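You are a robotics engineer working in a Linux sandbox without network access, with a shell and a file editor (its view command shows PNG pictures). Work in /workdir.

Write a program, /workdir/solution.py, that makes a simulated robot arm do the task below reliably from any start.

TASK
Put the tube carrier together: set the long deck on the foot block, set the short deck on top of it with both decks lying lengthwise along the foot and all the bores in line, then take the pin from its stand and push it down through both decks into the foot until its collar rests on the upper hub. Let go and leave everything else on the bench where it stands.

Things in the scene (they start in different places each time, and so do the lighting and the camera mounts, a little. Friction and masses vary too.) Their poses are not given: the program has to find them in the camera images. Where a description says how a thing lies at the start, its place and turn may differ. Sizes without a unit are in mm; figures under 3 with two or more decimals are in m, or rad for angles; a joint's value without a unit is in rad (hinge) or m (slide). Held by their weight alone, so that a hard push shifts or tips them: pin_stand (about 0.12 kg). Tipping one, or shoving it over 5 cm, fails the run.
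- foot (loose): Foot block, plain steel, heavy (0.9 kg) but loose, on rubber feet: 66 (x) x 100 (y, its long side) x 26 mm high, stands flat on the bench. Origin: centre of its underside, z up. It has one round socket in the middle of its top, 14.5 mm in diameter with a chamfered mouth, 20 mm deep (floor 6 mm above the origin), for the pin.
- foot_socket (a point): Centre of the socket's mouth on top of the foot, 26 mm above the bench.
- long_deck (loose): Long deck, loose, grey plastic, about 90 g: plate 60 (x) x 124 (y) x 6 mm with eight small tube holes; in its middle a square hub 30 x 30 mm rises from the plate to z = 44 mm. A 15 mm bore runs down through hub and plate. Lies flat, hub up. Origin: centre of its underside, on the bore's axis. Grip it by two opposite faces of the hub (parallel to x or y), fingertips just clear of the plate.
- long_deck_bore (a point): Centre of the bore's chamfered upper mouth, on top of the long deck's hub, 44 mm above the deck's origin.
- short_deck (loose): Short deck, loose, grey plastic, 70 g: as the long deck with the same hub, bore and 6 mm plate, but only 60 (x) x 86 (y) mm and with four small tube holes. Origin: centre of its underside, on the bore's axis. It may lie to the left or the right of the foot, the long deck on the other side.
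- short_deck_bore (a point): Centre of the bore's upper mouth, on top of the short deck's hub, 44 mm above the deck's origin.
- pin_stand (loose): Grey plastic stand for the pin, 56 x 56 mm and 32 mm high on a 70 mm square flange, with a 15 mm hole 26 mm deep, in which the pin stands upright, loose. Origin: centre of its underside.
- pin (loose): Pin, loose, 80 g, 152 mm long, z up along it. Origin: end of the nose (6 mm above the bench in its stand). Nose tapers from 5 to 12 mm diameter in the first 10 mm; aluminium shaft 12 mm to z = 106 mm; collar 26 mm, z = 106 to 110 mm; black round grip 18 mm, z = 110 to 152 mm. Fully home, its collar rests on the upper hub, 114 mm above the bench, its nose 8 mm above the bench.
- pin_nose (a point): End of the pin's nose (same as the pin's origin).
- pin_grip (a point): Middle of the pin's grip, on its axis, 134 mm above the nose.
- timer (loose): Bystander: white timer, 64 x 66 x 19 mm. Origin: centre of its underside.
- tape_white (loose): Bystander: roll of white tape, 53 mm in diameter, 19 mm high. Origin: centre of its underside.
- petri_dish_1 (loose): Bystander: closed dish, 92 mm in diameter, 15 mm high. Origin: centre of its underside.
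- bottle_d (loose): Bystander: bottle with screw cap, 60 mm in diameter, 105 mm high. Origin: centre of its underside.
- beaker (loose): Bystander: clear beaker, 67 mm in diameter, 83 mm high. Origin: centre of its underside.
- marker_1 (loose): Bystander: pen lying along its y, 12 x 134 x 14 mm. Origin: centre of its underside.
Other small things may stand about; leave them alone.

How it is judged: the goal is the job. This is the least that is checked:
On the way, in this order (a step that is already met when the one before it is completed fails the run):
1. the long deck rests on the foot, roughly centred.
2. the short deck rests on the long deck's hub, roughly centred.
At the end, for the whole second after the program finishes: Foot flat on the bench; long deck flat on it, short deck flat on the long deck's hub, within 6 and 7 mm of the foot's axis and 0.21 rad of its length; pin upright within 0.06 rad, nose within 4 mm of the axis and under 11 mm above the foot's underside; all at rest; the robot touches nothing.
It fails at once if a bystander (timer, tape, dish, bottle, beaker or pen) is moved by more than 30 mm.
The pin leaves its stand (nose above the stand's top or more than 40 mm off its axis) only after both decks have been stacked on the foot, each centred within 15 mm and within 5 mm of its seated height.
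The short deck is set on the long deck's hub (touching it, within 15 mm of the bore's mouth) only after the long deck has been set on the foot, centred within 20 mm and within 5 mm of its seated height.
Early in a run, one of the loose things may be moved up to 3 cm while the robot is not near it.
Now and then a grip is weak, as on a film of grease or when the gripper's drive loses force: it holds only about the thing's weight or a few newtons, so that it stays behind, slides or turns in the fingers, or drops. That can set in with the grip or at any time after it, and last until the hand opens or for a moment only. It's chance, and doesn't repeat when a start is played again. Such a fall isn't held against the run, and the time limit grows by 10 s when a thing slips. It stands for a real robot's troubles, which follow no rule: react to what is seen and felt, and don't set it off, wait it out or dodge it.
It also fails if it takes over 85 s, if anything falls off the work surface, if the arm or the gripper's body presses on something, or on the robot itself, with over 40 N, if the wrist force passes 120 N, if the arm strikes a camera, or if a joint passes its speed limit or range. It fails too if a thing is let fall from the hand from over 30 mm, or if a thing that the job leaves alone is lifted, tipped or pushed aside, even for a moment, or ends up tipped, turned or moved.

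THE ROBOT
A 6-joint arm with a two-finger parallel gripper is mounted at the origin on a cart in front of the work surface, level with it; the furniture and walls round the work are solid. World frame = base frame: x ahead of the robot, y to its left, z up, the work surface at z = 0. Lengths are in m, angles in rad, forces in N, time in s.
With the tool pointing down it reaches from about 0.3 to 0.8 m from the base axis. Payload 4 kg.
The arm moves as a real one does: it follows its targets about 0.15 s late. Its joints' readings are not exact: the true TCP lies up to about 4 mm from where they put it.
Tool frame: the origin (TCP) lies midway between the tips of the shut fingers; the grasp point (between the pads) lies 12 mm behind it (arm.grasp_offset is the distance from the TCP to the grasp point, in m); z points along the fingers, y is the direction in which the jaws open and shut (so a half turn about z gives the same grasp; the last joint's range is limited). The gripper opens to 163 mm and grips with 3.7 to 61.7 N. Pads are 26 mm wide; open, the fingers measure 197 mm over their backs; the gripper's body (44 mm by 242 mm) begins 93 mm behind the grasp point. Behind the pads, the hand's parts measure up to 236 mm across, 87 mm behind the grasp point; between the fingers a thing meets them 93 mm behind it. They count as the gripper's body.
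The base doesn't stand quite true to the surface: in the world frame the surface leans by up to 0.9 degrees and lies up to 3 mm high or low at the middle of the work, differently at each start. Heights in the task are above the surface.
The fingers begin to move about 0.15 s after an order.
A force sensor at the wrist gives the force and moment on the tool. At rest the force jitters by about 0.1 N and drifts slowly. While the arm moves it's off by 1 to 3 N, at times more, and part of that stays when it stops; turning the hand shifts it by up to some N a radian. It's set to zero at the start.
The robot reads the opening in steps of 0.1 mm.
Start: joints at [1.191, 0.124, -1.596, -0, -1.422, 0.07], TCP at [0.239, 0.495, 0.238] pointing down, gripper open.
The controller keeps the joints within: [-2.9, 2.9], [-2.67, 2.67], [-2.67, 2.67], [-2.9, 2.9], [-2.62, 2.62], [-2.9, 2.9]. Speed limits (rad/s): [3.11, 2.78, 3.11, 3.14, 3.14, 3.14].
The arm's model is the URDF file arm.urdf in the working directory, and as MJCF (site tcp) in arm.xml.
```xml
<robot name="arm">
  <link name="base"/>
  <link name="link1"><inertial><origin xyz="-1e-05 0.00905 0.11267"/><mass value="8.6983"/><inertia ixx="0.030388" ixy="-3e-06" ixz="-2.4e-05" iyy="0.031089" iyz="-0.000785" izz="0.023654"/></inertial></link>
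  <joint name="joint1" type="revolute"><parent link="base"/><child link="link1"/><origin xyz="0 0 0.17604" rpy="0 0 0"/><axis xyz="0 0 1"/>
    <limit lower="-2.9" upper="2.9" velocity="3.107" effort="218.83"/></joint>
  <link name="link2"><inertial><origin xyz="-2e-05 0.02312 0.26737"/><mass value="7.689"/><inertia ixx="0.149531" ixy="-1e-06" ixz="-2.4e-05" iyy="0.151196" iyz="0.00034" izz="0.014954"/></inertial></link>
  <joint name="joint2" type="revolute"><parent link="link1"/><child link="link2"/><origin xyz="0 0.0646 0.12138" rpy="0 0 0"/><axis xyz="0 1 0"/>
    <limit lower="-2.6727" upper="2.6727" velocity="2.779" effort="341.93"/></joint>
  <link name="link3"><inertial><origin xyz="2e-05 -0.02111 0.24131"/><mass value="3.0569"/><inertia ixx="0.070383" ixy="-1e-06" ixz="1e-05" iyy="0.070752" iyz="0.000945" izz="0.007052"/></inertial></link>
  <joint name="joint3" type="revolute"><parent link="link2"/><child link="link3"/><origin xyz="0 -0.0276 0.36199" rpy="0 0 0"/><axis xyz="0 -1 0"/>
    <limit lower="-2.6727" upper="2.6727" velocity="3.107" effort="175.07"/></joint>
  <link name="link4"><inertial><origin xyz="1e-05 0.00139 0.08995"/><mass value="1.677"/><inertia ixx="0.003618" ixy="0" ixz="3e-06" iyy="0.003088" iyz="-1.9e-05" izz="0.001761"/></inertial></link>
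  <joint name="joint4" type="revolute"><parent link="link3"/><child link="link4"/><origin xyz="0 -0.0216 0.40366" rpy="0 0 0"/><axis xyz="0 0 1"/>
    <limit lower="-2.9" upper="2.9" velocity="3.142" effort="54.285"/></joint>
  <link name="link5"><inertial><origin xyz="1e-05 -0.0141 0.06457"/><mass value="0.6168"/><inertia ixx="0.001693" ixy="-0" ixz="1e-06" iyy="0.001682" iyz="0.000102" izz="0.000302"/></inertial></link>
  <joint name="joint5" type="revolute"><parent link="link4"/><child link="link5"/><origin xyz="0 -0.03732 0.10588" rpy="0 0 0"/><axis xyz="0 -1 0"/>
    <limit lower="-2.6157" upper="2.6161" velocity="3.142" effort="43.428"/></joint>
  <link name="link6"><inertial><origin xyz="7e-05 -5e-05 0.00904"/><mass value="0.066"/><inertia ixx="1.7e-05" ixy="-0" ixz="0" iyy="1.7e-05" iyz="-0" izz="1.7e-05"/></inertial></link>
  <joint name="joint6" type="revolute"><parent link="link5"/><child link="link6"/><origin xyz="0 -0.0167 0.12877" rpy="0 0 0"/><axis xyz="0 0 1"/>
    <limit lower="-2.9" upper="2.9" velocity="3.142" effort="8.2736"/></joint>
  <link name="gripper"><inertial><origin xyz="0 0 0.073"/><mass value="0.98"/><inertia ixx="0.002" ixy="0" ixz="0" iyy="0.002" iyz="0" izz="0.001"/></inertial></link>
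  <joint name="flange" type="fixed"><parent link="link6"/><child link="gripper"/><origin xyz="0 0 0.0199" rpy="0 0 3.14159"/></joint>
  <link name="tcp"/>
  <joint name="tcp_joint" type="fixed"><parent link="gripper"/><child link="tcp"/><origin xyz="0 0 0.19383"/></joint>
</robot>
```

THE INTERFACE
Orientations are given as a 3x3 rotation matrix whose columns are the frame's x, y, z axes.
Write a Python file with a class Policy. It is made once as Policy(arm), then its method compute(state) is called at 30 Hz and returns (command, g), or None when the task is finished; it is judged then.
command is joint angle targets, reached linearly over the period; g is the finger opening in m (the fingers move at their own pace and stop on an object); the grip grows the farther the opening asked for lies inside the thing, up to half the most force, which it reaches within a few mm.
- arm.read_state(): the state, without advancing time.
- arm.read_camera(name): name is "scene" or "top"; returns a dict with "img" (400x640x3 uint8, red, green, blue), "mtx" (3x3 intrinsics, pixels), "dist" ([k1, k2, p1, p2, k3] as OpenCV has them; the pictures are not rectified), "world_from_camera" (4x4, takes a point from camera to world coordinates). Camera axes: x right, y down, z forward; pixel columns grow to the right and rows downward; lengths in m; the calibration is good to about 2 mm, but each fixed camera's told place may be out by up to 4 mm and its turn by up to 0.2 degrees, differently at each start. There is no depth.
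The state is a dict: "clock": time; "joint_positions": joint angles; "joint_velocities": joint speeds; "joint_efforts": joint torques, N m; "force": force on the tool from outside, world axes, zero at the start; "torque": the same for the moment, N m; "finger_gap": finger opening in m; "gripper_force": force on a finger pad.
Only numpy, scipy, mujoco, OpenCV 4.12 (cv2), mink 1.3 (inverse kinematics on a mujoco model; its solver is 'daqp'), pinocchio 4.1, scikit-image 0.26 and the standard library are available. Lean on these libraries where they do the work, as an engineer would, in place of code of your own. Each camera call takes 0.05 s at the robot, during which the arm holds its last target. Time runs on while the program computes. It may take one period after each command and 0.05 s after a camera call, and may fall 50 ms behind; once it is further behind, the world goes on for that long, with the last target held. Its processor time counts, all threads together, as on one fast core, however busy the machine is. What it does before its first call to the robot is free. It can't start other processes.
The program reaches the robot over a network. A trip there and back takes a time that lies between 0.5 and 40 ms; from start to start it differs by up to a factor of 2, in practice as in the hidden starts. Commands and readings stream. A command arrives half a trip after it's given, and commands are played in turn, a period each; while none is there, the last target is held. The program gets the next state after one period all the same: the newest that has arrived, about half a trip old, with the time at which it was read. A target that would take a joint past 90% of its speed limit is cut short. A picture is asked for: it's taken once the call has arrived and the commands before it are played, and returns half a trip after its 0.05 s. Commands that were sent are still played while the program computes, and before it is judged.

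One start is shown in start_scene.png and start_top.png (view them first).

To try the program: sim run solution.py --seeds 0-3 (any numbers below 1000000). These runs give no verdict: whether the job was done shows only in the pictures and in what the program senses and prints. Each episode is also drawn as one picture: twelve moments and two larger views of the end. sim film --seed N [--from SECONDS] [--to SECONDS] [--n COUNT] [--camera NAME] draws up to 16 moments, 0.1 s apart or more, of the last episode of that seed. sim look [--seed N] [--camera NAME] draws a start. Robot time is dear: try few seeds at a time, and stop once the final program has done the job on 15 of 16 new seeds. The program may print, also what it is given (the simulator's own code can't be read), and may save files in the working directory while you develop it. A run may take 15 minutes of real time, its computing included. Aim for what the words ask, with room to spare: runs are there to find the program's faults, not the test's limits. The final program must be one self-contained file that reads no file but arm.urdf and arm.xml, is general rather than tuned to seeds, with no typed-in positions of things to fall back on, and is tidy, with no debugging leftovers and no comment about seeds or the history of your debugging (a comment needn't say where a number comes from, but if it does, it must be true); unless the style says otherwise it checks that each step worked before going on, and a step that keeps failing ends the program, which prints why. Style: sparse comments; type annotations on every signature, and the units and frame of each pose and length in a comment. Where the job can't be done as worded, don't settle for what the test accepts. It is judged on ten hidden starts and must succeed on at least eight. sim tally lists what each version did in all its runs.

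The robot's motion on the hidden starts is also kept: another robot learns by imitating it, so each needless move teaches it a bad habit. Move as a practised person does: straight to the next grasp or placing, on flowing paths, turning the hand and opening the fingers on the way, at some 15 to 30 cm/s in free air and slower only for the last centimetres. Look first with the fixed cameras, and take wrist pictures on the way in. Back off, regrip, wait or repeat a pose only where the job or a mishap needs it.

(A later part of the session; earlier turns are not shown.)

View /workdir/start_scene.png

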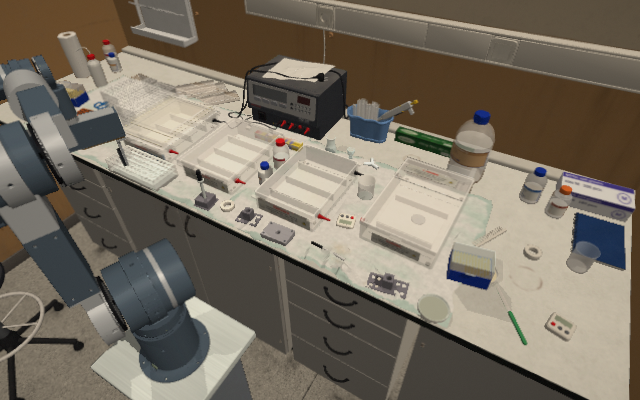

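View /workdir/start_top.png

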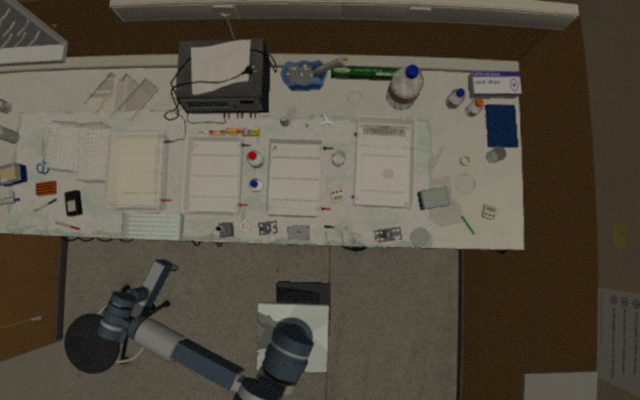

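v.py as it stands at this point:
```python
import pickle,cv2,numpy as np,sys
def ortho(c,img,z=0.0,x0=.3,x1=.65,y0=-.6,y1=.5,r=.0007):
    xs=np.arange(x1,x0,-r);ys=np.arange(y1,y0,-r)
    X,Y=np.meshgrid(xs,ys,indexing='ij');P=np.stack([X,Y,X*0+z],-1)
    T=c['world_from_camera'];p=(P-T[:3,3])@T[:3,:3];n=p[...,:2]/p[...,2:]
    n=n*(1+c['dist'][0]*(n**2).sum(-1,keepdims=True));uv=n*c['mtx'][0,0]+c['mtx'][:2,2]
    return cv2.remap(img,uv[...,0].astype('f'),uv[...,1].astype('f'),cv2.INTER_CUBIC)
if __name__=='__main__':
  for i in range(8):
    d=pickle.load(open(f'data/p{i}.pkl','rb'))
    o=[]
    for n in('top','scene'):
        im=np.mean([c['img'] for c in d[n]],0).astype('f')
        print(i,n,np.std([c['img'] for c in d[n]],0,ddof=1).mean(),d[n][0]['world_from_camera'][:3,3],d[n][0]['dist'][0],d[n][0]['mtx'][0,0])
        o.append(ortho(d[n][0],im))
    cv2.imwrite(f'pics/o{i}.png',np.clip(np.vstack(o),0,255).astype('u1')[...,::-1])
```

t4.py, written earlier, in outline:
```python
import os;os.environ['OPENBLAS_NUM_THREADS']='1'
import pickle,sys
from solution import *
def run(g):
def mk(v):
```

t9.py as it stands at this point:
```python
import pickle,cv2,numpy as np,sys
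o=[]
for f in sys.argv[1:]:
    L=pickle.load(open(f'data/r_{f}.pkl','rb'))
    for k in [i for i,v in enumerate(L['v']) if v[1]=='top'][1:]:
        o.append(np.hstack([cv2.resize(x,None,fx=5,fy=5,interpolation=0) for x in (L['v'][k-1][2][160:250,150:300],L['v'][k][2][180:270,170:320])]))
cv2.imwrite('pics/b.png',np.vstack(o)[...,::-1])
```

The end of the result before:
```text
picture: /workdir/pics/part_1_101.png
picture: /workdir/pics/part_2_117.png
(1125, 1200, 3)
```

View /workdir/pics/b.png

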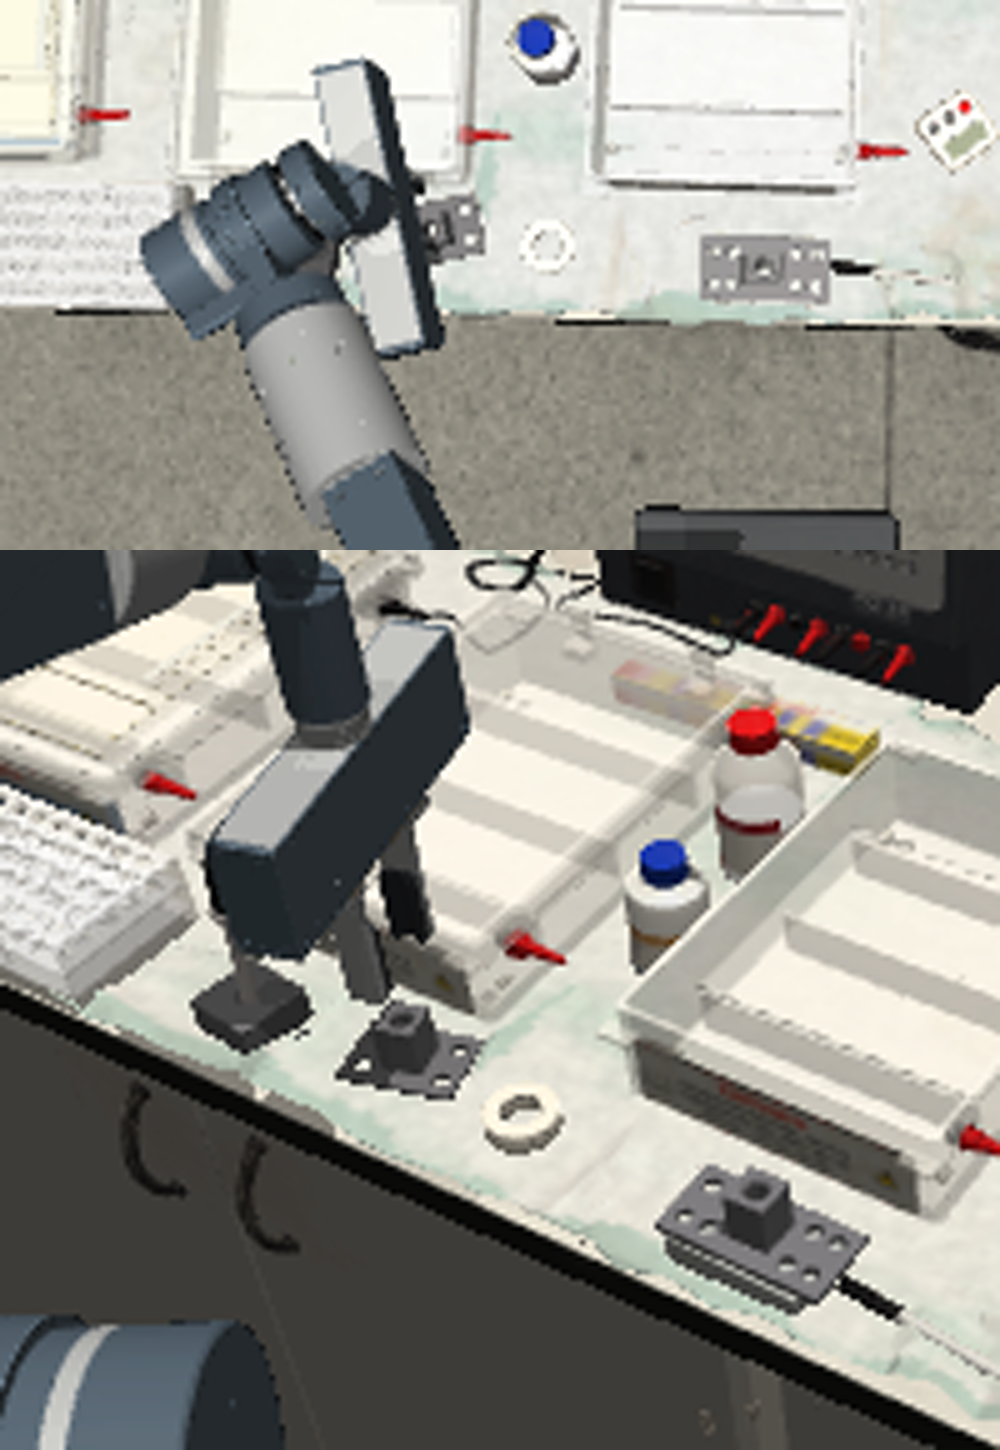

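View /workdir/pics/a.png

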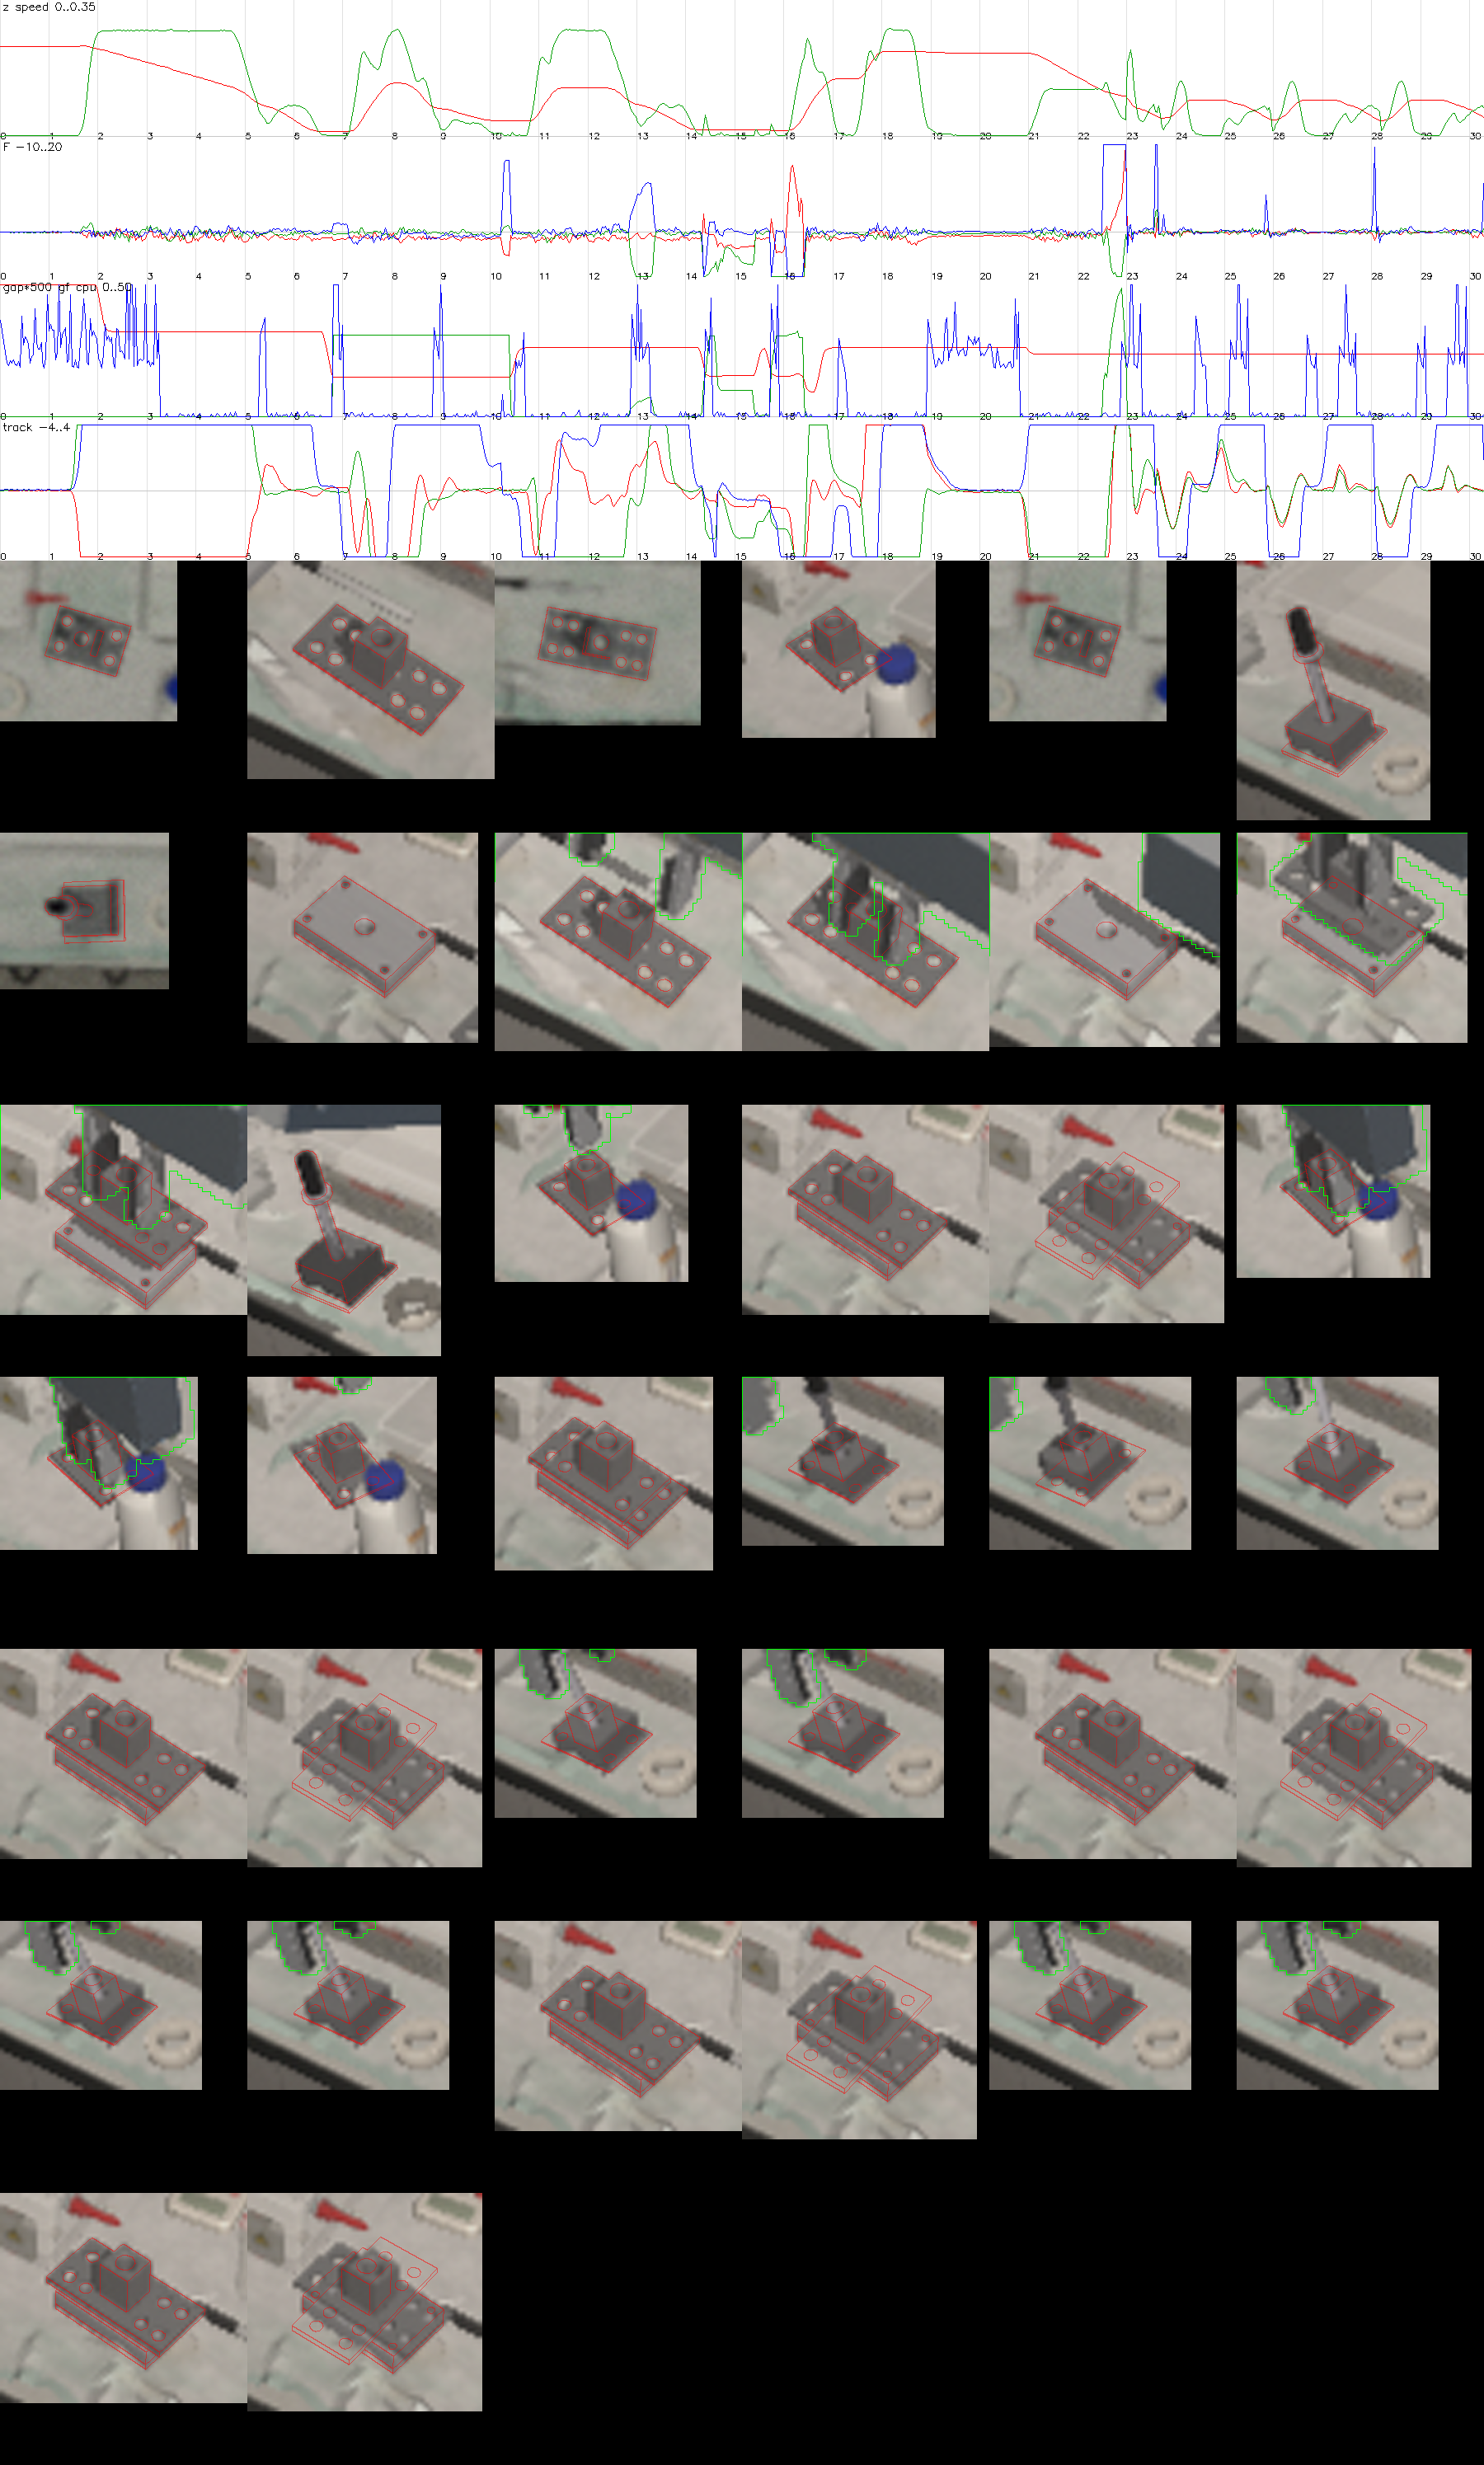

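```bash
cd /workdir; cat > t14.py <<'E'
import pickle,cv2,numpy as np,glob
from v import ortho
D=[pickle.load(open(f,'rb')) for f in glob.glob('data/p*')]
o=[]
for z in (0.05,0.07,0.09):
  r=[]
  for n in ('top','scene'):
    im=np.median([(lambda a:a/np.median(a)*170)(ortho(d[n][0],d[n][0]['img'].astype('f'),z,.50,.64,-.25,.55,.0005).mean(-1)) for d in D],0)
    im=np.clip((im-120)*3,0,255).astype('u1');im=cv2.cvtColor(im,8)
    for x in np.arange(.52,.64,.02):k=int((.64-x)/.0005);im[k,::6]=(0,0,255);cv2.putText(im,'%.2f'%x,(0,k),0,.4,(0,0,255))
    for y in np.arange(-.2,.55,.05):k=int((.55-y)/.0005);im[::6,k]=(255,0,0);cv2.putText(im,'%.2f'%y,(k,275),0,.4,(255,0,0))
    cv2.putText(im,f'{n} z={z}',(60,20),0,.6,(0,160,0),2);r.append(im)
  o+=r
cv2.imwrite('pics/b.png',np.vstack(o))
E
python t14.py
cat > t15.py <<'E'
from t4 import *
import glob
items=[];seen=set();out=[]
for f in sorted(glob.glob('data/r_*')):
    V=pickle.load(open(f,'rb'))['v'];items.append((f[7:-4],mk(V[0]),mk(V[1])))
for f in sorted(glob.glob('data/p*')):
    d=pickle.load(open(f,'rb'));items.append((f[5:-4],View('scene',d['scene'][0]),View('top',d['top'][0])))
for f,a,b in items:
    k=tuple(a.place.round(4))
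    if k in seen: continue
    seen.add(k)
    P=Policy(None);P.began=1e9;P.picture=lambda c='scene':((a,b)[c=='top'],None);P.path=Path(pose((.24,.5,.24)));run(P.look_round())
    r=np.array([np.r_[P.survey[p.name],p.yaw] for p in P.order]);out.append(r);print('%16s'%f,' | '.join('%.3f %6.3f %5.2f'%tuple(x) for x in r))
np.save('lay.npy',out)
E
python t15.py
```

View /workdir/pics/b.png

```text
 -0.2120_-0.5891 0.485 -0.181 -0.19 | 0.480  0.150 -0.12 | 0.498 -0.484  0.37 | 0.491  0.426  1.07
 -0.2124_-0.5938 0.487 -0.037  0.00 | 0.532 -0.423  0.05 | 0.480  0.094 -0.23 | 0.484  0.390 -0.22
 -0.2197_-0.5889 0.479 -0.091 -0.13 | 0.523 -0.375 -0.01 | 0.460  0.213 -0.16 | 0.478  0.437  0.24
 -0.2324_-0.5757 0.479 -0.049  0.09 | 0.484  0.127  0.36 | 0.553 -0.316 -0.05 | 0.479  0.429 -0.09
 -0.2346_-0.5995 0.467  0.020  0.04 | 0.495  0.166 -0.26 | 0.488 -0.351 -0.02 | 0.488  0.389 -0.26
 -0.2406_-0.6212 0.469 -0.035 -0.16 | 0.507  0.136  0.04 | 0.485 -0.390 -0.17 | 0.497  0.441  0.03
 -0.2433_-0.5991 0.481 -0.068 -0.45 | 0.543 -0.276  0.24 | 0.494  0.131 -0.29 | 0.484  0.402  1.35
 -0.2476_-0.6253 0.472 -0.081 -0.25 | 0.486 -0.341 -0.25 | 0.487  0.121 -0.39 | 0.477  0.383  0.47
 -0.2486_-0.5986 0.469 -0.091 -0.02 | 0.485  0.134  0.12 | 0.482 -0.282  0.37 | 0.465  0.388 -0.02
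 -0.2513_-0.5928 0.477 -0.050 -0.15 | 0.469  0.133  0.15 | 0.476 -0.356 -0.37 | 0.477  0.388 -0.22
 -0.2516_-0.6077 0.472 -0.132  0.05 | 0.498 -0.401 -0.19 | 0.469  0.058 -0.15 | 0.486  0.443 -0.26
 -0.2572_-0.6211 0.532 -0.191 -0.19 | 0.500 -0.363 -0.18 | 0.542  0.198 -0.26 | 0.480  0.380  0.03
 -0.2615_-0.6201 0.472  0.031 -0.17 | 0.492 -0.387  0.00 | 0.476  0.158 -0.25 | 0.481  0.438  0.40
             p19 0.472 -0.011  0.08 | 0.520 -0.365  0.34 | 0.471  0.164 -0.24 | 0.488  0.435  0.34
             p20 0.472 -0.090  0.22 | 0.462  0.168  0.04 | 0.537 -0.390  0.18 | 0.477  0.427 -0.08
             p21 0.478 -0.115 -0.34 | 0.470  0.046  0.20 | 0.528 -0.404  0.06 | 0.492  0.392  0.27
             p22 0.469 -0.027 -0.02 | 0.533 -0.456 -0.14 | 0.500  0.287  0.26 | 0.475  0.407 -0.10
             p23 0.482 -0.162 -0.20 | 0.488  0.060 -0.11 | 0.533 -0.411  0.04 | 0.470  0.439 -0.09
             p24 0.508 -0.190 -0.38 | 0.488 -0.433 -0.63 | 0.464  0.134 -0.14 | 0.492  0.410 -0.06
             p25 0.471  0.024 -0.01 | 0.543 -0.290  0.09 | 0.496  0.233  0.24 | 0.469  0.456 -0.10
             p26 0.475  0.044  0.18 | 0.535 -0.377  0.45 | 0.481  0.194 -0.24 | 0.493  0.335 -0.22
             p27 0.474 -0.030 -0.21 | 0.504 -0.404  0.04 | 0.484  0.135 -0.16 | 0.484  0.389  1.19
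             p28 0.465 -0.099  0.07 | 0.534 -0.408  0.34 | 0.496  0.087 -0.22 | 0.477  0.351  1.25
             p29 0.467 -0.158 -0.08 | 0.471  0.084 -0.28 | 0.483 -0.399  0.06 | 0.466  0.398 -0.05
             p30 0.473 -0.135  0.27 | 0.483  0.138  0.46 | 0.539 -0.465 -0.17 | 0.481  0.437 -0.09
             p31 0.472 -0.033 -0.05 | 0.495  0.193 -0.04 | 0.486 -0.402  0.40 | 0.484  0.401  1.25
             p32 0.480 -0.006  0.10 | 0.516 -0.356  0.37 | 0.467  0.255  0.03 | 0.491  0.444 -0.26
             p33 0.465 -0.015  0.08 | 0.496  0.204  0.15 | 0.492 -0.346 -0.12 | 0.484  0.438  0.07
             p34 0.470 -0.135  0.07 | 0.524 -0.285 -0.02 | 0.471  0.083 -0.23 | 0.480  0.415  0.13
             p35 0.469 -0.065  0.16 | 0.477 -0.394 -0.31 | 0.457  0.118 -0.02 | 0.487  0.309  0.14
             p37 0.456 -0.061  0.03 | 0.477  0.261 -0.31 | 0.486 -0.341 -0.26 | 0.465  0.436 -0.17
             p38 0.477 -0.135 -0.22 | 0.473  0.175 -0.22 | 0.480 -0.413  0.19 | 0.486  0.446 -0.13
             p39 0.477 -0.027 -0.12 | 0.541 -0.450 -0.07 | 0.470  0.184  0.12 | 0.492  0.355  0.20
             p40 0.477 -0.191  0.04 | 0.473  0.110  0.02 | 0.507 -0.450 -0.57 | 0.481  0.439  0.18
             p41 0.483 -0.095 -0.18 | 0.526  0.196 -0.39 | 0.486 -0.302  0.09 | 0.470  0.412 -0.15
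```

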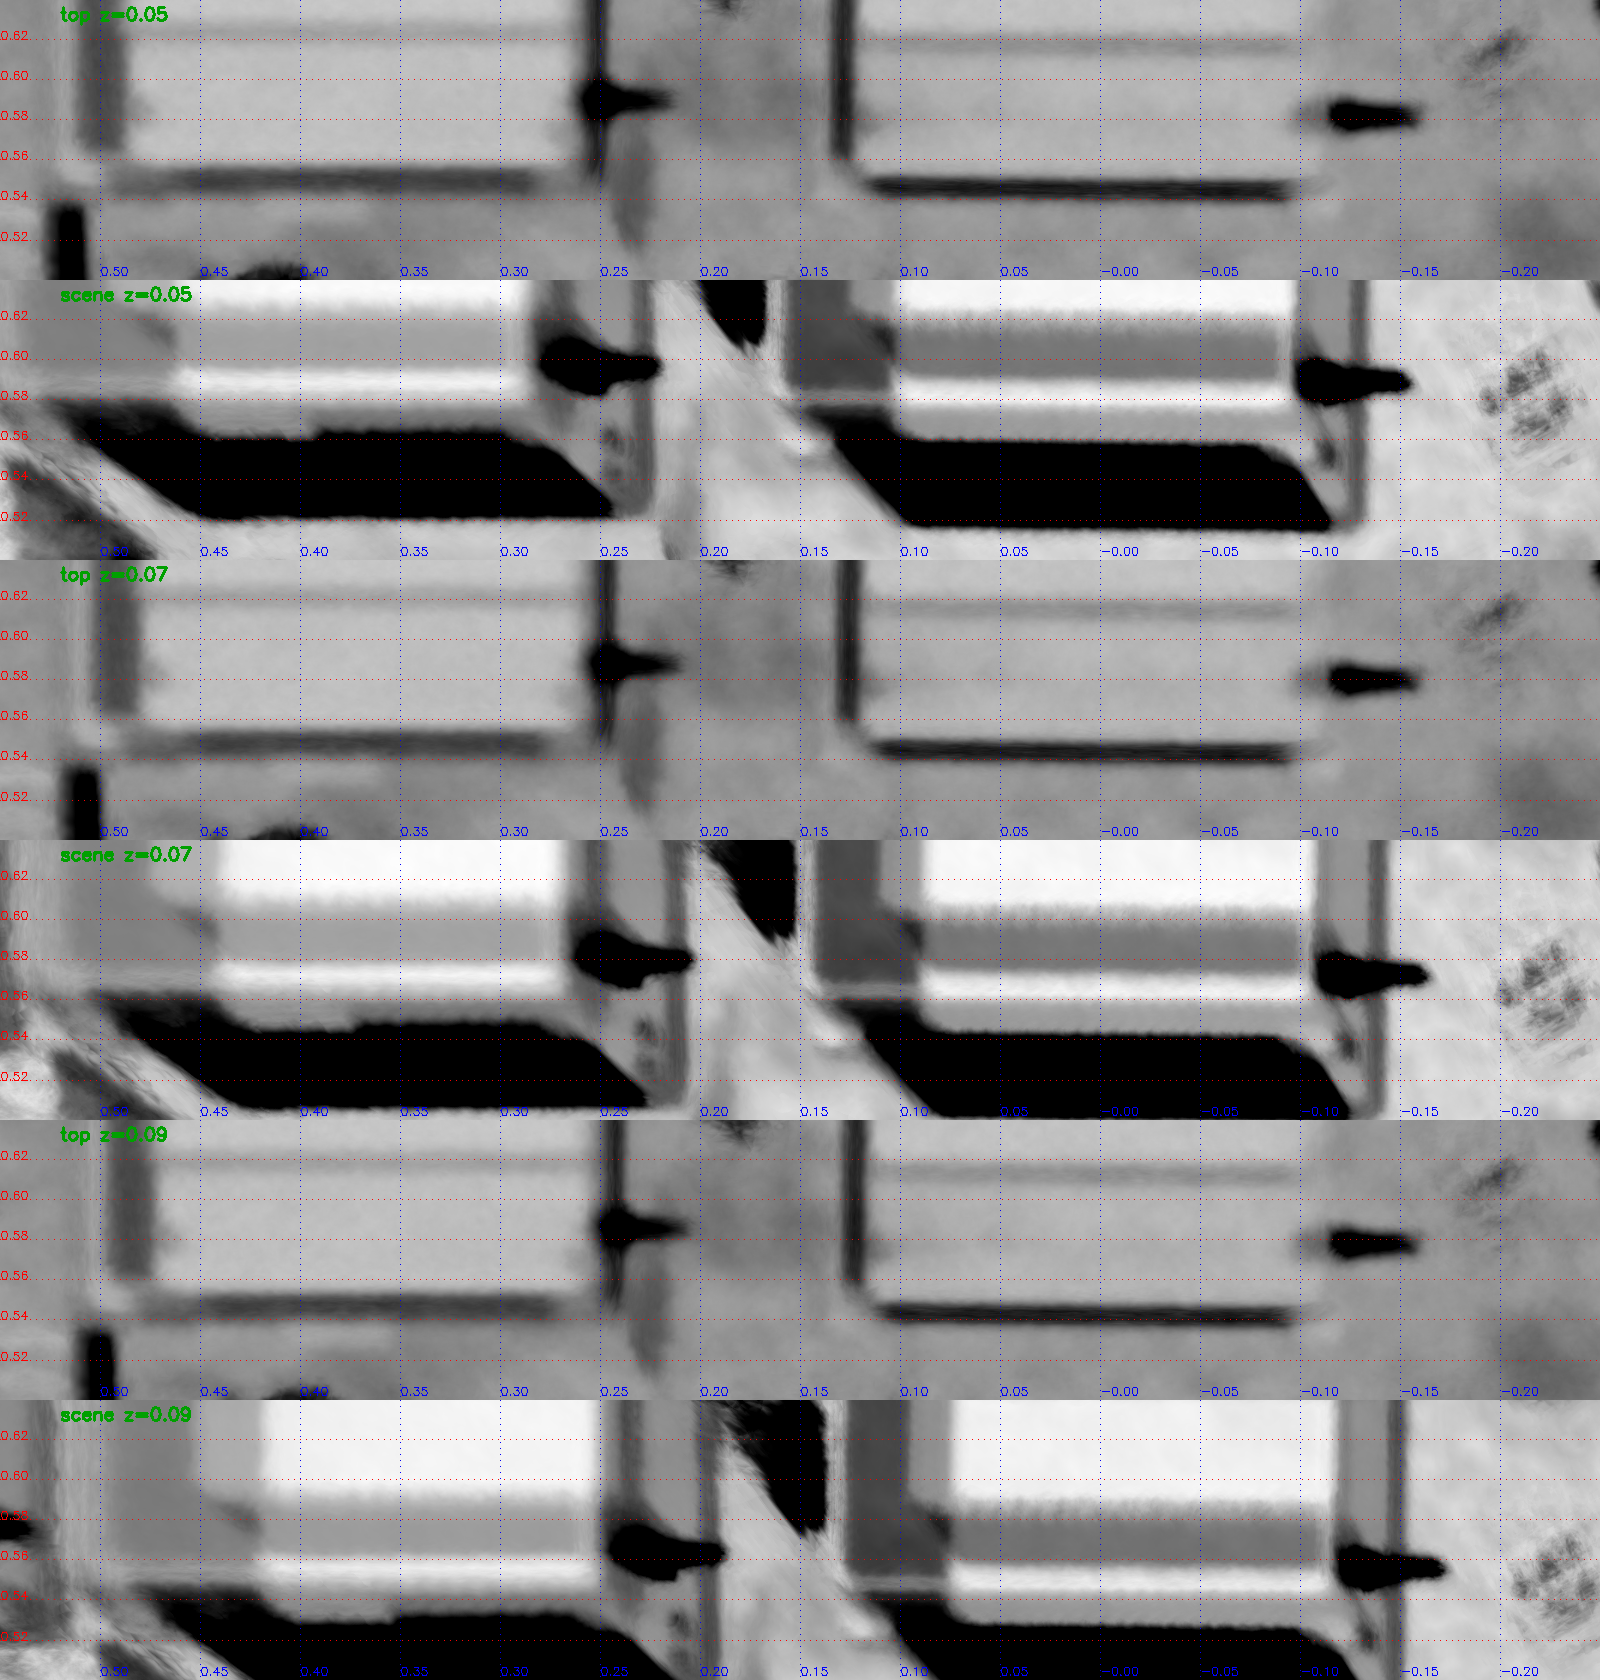

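```bash
cd /workdir; sed -i 's/for z in (0.05,0.07,0.09)/for z in (0.0,0.07,0.09)/; s/.50,.64,-.25,.55/.54,.68,-.65,.15/; s/arange(.52,.64,.02):k=int((.64-x)/arange(.56,.68,.02):k=int((.68-x)/; s/arange(-.2,.55,.05):k=int((.55-y)/arange(-.6,.15,.05):k=int((.15-y)/' t14.py; python t14.py
```

View /workdir/pics/b.png

```bash
cd /workdir; sed -n '/# Moving/,$p' solution.py
```

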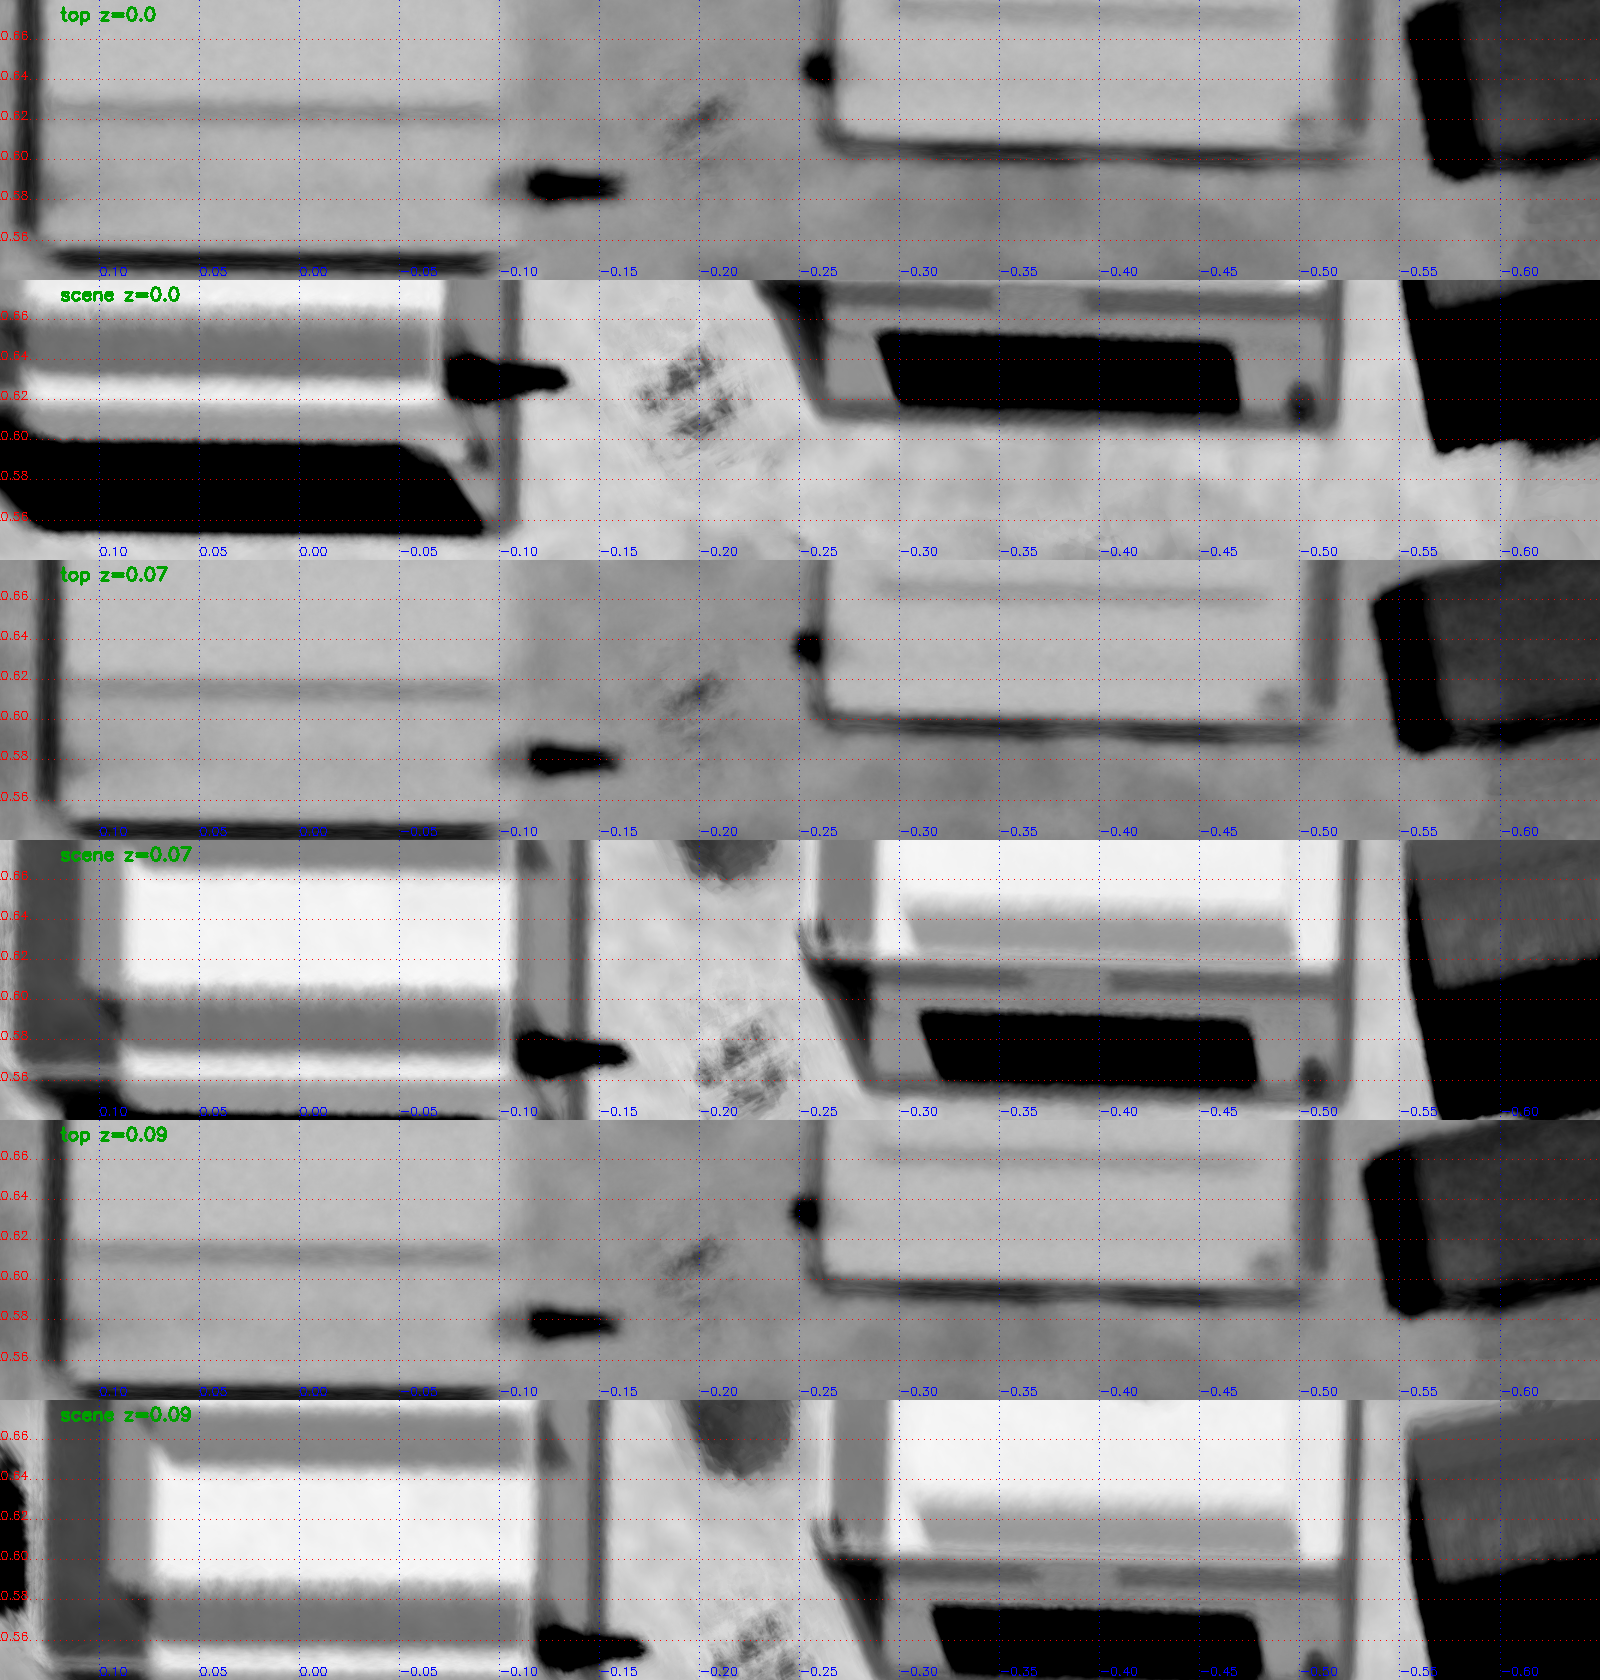

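```text
    # Moving

    def arc(self, start: Array, hover: Array, clear: float) -> list[Leg]:
        """Up along the hand's axis, over at z = clear or more, and down to just above the hover pose."""
        a, b = (coordinates(at @ pose((0, 0, max(0.0, clear - 0.02 - at[2, 3])))) for at in (start, hover))
        span = np.linalg.norm((b - a)[:2])
        points = [a]
        if span > 0.04:
            bend = min(0.3, 0.035 / span)
            for share, least in ((bend, clear), (1 - bend, max(clear, b[2] + 0.012))):
                points.append(a + (b - a) * share)
                points[-1][2] = max(points[-1][2], least)
        speeds = [LIFT] + [TRAVEL] * (len(points) - 1) + [LIFT]
        return [(pose(point[:3], point[3], point[4:]), speed) for point, speed in zip(points + [b], speeds)]

    def clear_height(self, start: Array, hover: Array, hang: float) -> float:
        """The least z for the hand on this way, with a load that hangs this far below it."""
        if np.linalg.norm((hover - start)[:2, 3]) < 0.15:  # no room for a bystander in between
            return hover[2, 3] + 0.012
        return self.survey.bench((start + hover)[:2, 3] / 2) + CLEARANCE + hang

    def steer(self, last: Sequence[Leg]) -> None:
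        """Bring the path's last two legs up to date, and move those before them along, unless it's too late."""
        legs = self.path.legs
        if len(legs) > 1:
            change = coordinates(last[0][0]) - legs[-2][0]
            legs[-2], legs[-1] = ((coordinates(goal), speed) for goal, speed in last)
            for index in range(max(0, len(legs) - 4), len(legs) - 2):
                legs[index] = legs[index][0] + change, legs[index][1]

    def approach(self, part: Part) -> list[Leg]:
        """The last two legs towards a part, ending just above it."""
        brink = self.grasp_pose(part) @ pose((0, 0, 0.025 if part.fallen else part.top - part.grip + 0.006))
        return [(brink @ pose((0, 0, HOVER)), NEAR), (brink, 1.5 * AIM)]

    def descent(self, part: Part) -> list[Leg]:
        """The last two legs of a carry, ending just above the stack."""
        return [(shifted(self.entry(part), z=HOVER), NEAR), (shifted(self.entry(part), z=0.007), AIM)]

    def spread(self, part: Part) -> float:
        """Finger opening to go round a part: widest for the first grasp, least when the jaws close across the bench."""
        return part.width + (0.017 if part.turn else 0.022 if "grip" in self.survey.slots else 0.034)

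    def set_off(self, part: Part, clear: float = 0.0) -> None:
        """Head for the part with the fingers ready, passing no lower than z = clear."""
        self.make_room(part, 0.02)
        start, last = self.path.head(), self.approach(part)
        pin = self.resting(self.pin)
        if part is self.long and np.linalg.norm((pin - last[0][0])[:2, 3]) < 0.2:  # the way in leads past the pin
            clear = max(clear, pin[2, 3] + PIN_LENGTH + 0.02)
        self.path.follow(*self.arc(start, last[0][0], max(clear, self.clear_height(start, last[0][0], 0.0))), *last)
        self.opening = self.spread(part)

    def carry(self, part: Part) -> None:
        """Lift the held part and head for the stack."""
        start, last = self.path.head(), self.descent(part)
        hover, first = last[0][0], []
        away = (start - hover)[:2, 3]
        span = np.linalg.norm(away)
        if part.fallen:  # there's only room to turn it upright high up and near the stack
            back = -np.clip(away[0], 0.0, 0.04)  # out from under whatever overhangs the back of the work
            first = [(shifted(start, z=0.025), NEAR), (shifted(start, back, z=0.04), NEAR),
                     (shifted(start, back, z=0.16), NEAR)]
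            start = shifted(start, *(away * (min(1.0, 0.12 / span) - 1)), hover[2, 3] - start[2, 3])
        elif part is self.short and not part.raised and span < 0.115:  # it lies under the long deck's end
            start = shifted(start, *(away / span * (0.125 - span)), 0.004)
            first = [(start, AIM)]
        self.path.follow(*first, *self.arc(start, hover, self.clear_height(start, hover, part.grip)), *last)

    def move(self, *legs: Leg) -> Steps[None]:
        self.path.follow(*legs)
        yield from self.until(lambda: not self.path.legs)
        yield from self.pause(0.5)

    def on_last_leg(self) -> Steps[None]:
        """Wait until the hand has slowed down for the last leg."""
        yield from self.until(lambda: len(self.path.legs) <= 1)
        yield from self.pause(0.43)

    def feel(self, threshold: float, arrived: Callable[[], bool] = lambda: False) -> Steps[Array | None]:
        """Follow the path until the force changes by threshold (N), then stop; gives that change, if any."""
        recent = deque([self.state["force"]], 30)
        idle = 0
        while idle < 15 and not arrived():
            yield
            recent.append(self.state["force"])
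            push = recent[-1] - np.median(recent, axis=0)
            if push[2] > threshold or np.linalg.norm(push[:2]) > 2 * threshold:
                self.path.halt(shifted(self.hand, z=0.0002))
                return push
            idle = 0 if self.path.legs else idle + 1
        return None

    # The steps of the job

    def reach(self, part: Part) -> Steps[Array]:
        """Bring the fingers round the part that the hand is heading for; gives the hand's pose there."""
        yield from self.on_last_leg()
        upright = not part.raised and not part.fallen and (part is self.pin or not any(part.lean))
        if upright:  # otherwise it has just been found after a fall
            view = self.earlier["scene"] = self.picture()[0]
            if not (yield from self.locate(view, part)):
                raise Mishap(f"the {part.name} isn't where it was")
            if self.make_room(part, 0.006):
                self.opening = self.spread(part)
                yield from self.move((shifted(self.path.head(), z=HOVER), NEAR), *self.approach(part))
        grasp, brink = self.grasp_pose(part), self.approach(part)[1][0]
        self.path.follow((brink, 0.08), (grasp @ pose((0, 0, 0.008)), 0.08), (grasp, 0.05))
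        below = self.stack[-1]
        if upright and below is not self.foot:
            if not ((yield from self.confirm(view, below)) and self.in_place(below)):
                self.stack.pop()
                raise Mishap(f"the {below.name} isn't in its place")
        if (yield from self.feel(6, lambda: self.distance(grasp) < 0.003)) is not None:
            raise Mishap(f"the fingers met something on the way to the {part.name}")
        return grasp

    def take(self, part: Part, grasp: Array) -> Steps[None]:
        """Close on the part and start carrying it."""
        self.opening = part.width - 0.012
        yield from self.until(lambda: self.state["gripper_force"] > FIRM, 0.8)
        if abs(self.state["finger_gap"] - part.width) > 0.003:
            raise Mishap(f"the fingers missed the {part.name}")
        flat = part is not self.pin and not part.height
        view, hand = self.picture() if flat else (None, self.hand)

        # Closing centres the part between the jaws and leaves its other two coordinates as they were.
        inverse = np.linalg.inv(hand)
        x, _, z = (inverse @ self.resting(part))[:3, 2]
        self.held, self.lifted_from, self.tilt = part, grasp, np.arctan2(x, z) if part.fallen else 0.0
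        self.survey.assume("grip", (inverse @ self.resting(part))[:3, 3] * (1, 0, 1), (0.02, 0.0003, 0.02))
        self.survey.observe(lambda: ((inverse @ self.resting(part))[:3, 3] - self.survey["grip"])[::2],
                            0.0006 if flat else 0.0015)
        self.carry(part)
        if flat:
            yield from self.check_deck_grip(view, hand, False)
            if part is self.long:
                yield from self.locate(view, self.foot)
            self.steer(self.descent(part))

    def last_look(self, part: Part) -> Steps[View]:
        """Check the held part, and the foot while it's bare, on the way down to the stack."""
        yield from self.on_last_leg()
        view, hand = self.picture()
        if part is self.long:
            view.hidden.append((part.shapes[1], self.survey.as_seen(view, hand @ self.in_hand())))
            sighting = yield from self.spot(view, self.foot, 12)
            view.hidden.pop()
            if not sighting.sure() or np.linalg.norm(sighting.values[:2]) > 0.011:  # too hidden for a finer check
                raise Mishap("the foot isn't where it was")
        check = self.check_pin_grip(view, hand) if part is self.pin else self.check_deck_grip(view, hand, True)
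        if not (yield from check):
            print(f"The {part.name} can't be made out in the hand; going by feel")
        return view

    def release(self, part: Part) -> Steps[None]:
        self.held, self.opening = None, self.spread(part)
        if not (yield from self.until(lambda: self.state["finger_gap"] > part.width + 0.008, 2)):
            raise Failure("the fingers don't open")

    def set_down(self, deck: Part) -> Steps[None]:
        """Set the deck on the stack and leave for the next part, from where the deck is in clear view."""
        view = yield from self.last_look(deck)
        seat = self.seated(deck)
        self.path.follow((shifted(seat, z=0.003), AIM), (shifted(seat, z=-0.004), TOUCH), (shifted(seat, z=-0.025), 2 * TOUCH))
        if (yield from self.feel(2.5)) is None:
            raise Mishap(f"the {deck.name} met nothing to rest on")
        hand = self.hand
        self.survey.observe(lambda: self.seated(deck)[2, 3] - hand[2, 3], 0.0007, 2.5)
        self.suppose(deck, (hand @ self.in_hand())[:2, 3], deck.seat, self.foot.yaw)
        yield from self.release(deck)
        self.stack.append(deck)
        following = self.order[len(self.stack)]
        self.set_off(following, hand[2, 3] + deck.top - deck.grip + 0.05)
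        if (yield from self.locate(view, self.pin, 0.7)):  # by now it has settled against its hole's rim
            self.make_room(following, 0.02)
            self.opening = self.spread(following)
            self.steer(self.approach(following))

    def push_home(self) -> Steps[None]:
        """Push the pin down until its collar lands, feeling for the next hole wherever its nose is stopped."""
        home, offset, probes = self.seated(self.pin), np.zeros(2), 0
        depth = STACK_HEIGHT - PIN_HOME
        course = [(depth + 0.004, AIM), (depth - 0.008, AIM), (0.028, 0.06)]
        for _ in range(12):
            course += [(0.003, AIM), (-0.014, TOUCH)]
            self.path.follow(*((shifted(home, *offset, z), speed) for z, speed in course))
            push = yield from self.feel(4)
            left = self.hand[2, 3] - home[2, 3]
            if push is None or left < 0.004:
                return
            guided = np.linalg.norm(push[:2]) > 0.5 * push[2]  # the taper or a chamfer shows the way
            at_socket = abs(left - (FOOT_HEIGHT - PIN_HOME)) < 0.004
            if left < 0.035 and not guided and not (at_socket and probes < 6):
                return  # it may have slid down the fingers and be home already
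            print(f"The pin is stopped {left * 1000:.0f} mm short")
            if guided:
                offset = offset + 0.0015 * push[:2] / np.linalg.norm(push[:2])
            else:
                offset = 0.0065 * np.array([np.cos(probes * np.pi / 3), np.sin(probes * np.pi / 3)])
                probes += 1
            yield from self.move((shifted(self.hand, z=0.005), AIM), (shifted(home, *offset, left + 0.005), AIM))
            course = [(left - 0.003, 2 * TOUCH)]
        raise Mishap("the pin doesn't go in")

    def insert(self) -> Steps[None]:
        yield from self.last_look(self.pin)
        yield from self.push_home()
        yield from self.release(self.pin)
        yield from self.move((shifted(self.hand, z=self.pin.top - self.pin.grip + 0.035), NEAR))
        if not ((yield from self.think(self.pin_in_stack(self.picture()[0]))) and self.pin_is_home()):
            raise Mishap("the pin isn't home")
        self.stack.append(self.pin)

    def pin_is_home(self) -> bool:
        return self.pin.raised and not self.pin.fallen and self.pin.height < PIN_HOME + 0.005

    # After a mishap

    def regrip(self, part: Part, grasp: Array) -> Steps[None]:
        self.path.halt(self.hand)
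        self.path.follow((grasp, AIM))
        yield from self.feel(6, lambda: self.distance(grasp) < 0.001)
        yield from self.release(part)
        self.path.follow((grasp, AIM))
        yield from self.feel(6, lambda: self.distance(grasp) < 0.003)
        yield from self.take(part, grasp)

    def find_nearby(self, view: View, part: Part) -> Steps[bool]:
        """Look for the part where it was taken, and for the pin also in the stack."""
        if part is self.pin and (yield from self.think(self.pin_in_stack(view))):
            return True
        return not part.raised and not part.fallen and (yield from self.locate(view, part, 0.65))

    def find_again(self, part: Part) -> Steps[bool]:
        """Look from where the hand is, and failing that step aside and search with both cameras."""
        if (yield from self.find_nearby(self.picture()[0], part)):
            return True
        _, y, z = self.hand[:3, 3]
        aside = pose((0.34, min(y + 0.15, 0.55), max(z, 0.22)))
        yield from self.move((shifted(self.path.head(), z=aside[2, 3] - z), TRAVEL), (aside, TRAVEL))
        views = self.picture()[0], self.picture("top")[0]
        if part is not self.pin:
            return (yield from self.think(self.find_deck(views, part)))
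        return (yield from self.find_nearby(views[0], part)) or (yield from self.think(self.find_fallen_pin(views)))

    def recover(self, mishap: Mishap) -> Steps[None]:
        """Get back to carrying the part that is next, or to heading for it."""
        part = self.order[len(self.stack)]
        if isinstance(mishap, WeakGrip):
            yield from self.regrip(part, mishap.grasp)
        elif self.held:
            high = shifted(self.entry(part), z=0.12 if part is self.long else HOVER + 0.01)
            yield from self.move((shifted(self.hand, z=0.01), AIM), (high, NEAR))
            if part is self.long and not (yield from self.locate(self.picture()[0], self.foot)):
                raise Failure("the foot can't be found")
            self.path.follow(*self.descent(part))
        else:
            if self.path.lead[2] < self.hand[2, 3] - 0.005:  # going down
                self.path.halt(self.hand)
            self.opening, start = self.spread(part), self.path.head()
            clear = max(0.02, self.approach(part)[0][0][2, 3] - start[2, 3])
            yield from self.move((shifted(start, z=clear), NEAR))
            if not (yield from self.find_again(part)):
                raise Failure(f"{mishap}, and the {part.name} can't be found lying so that it can be gripped")
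            if self.pin_is_home() if part is self.pin else self.in_place(part):
                self.stack.append(part)
            if len(self.stack) < len(self.order):
                self.set_off(self.order[len(self.stack)])

    def assemble(self) -> Steps[None]:
        yield from self.look_round()
        counts, pending = Counter[Part](), None
        while len(self.stack) < len(self.order):
            part = self.order[len(self.stack)]
            try:
                if pending:
                    mishap, pending = pending, None
                    yield from self.recover(mishap)
                elif not self.held:
                    yield from self.take(part, (yield from self.reach(part)))
                elif part is self.pin:
                    yield from self.insert()
                else:
                    yield from self.set_down(part)
            except Mishap as caught:
                counts[part] += 1
                if counts[part] == TRIES:
                    raise Failure(f"{caught}, at the last of {TRIES} tries") from None
                print(f"Trying again: {caught}")
                pending = caught
        print("The carrier is assembled")
```

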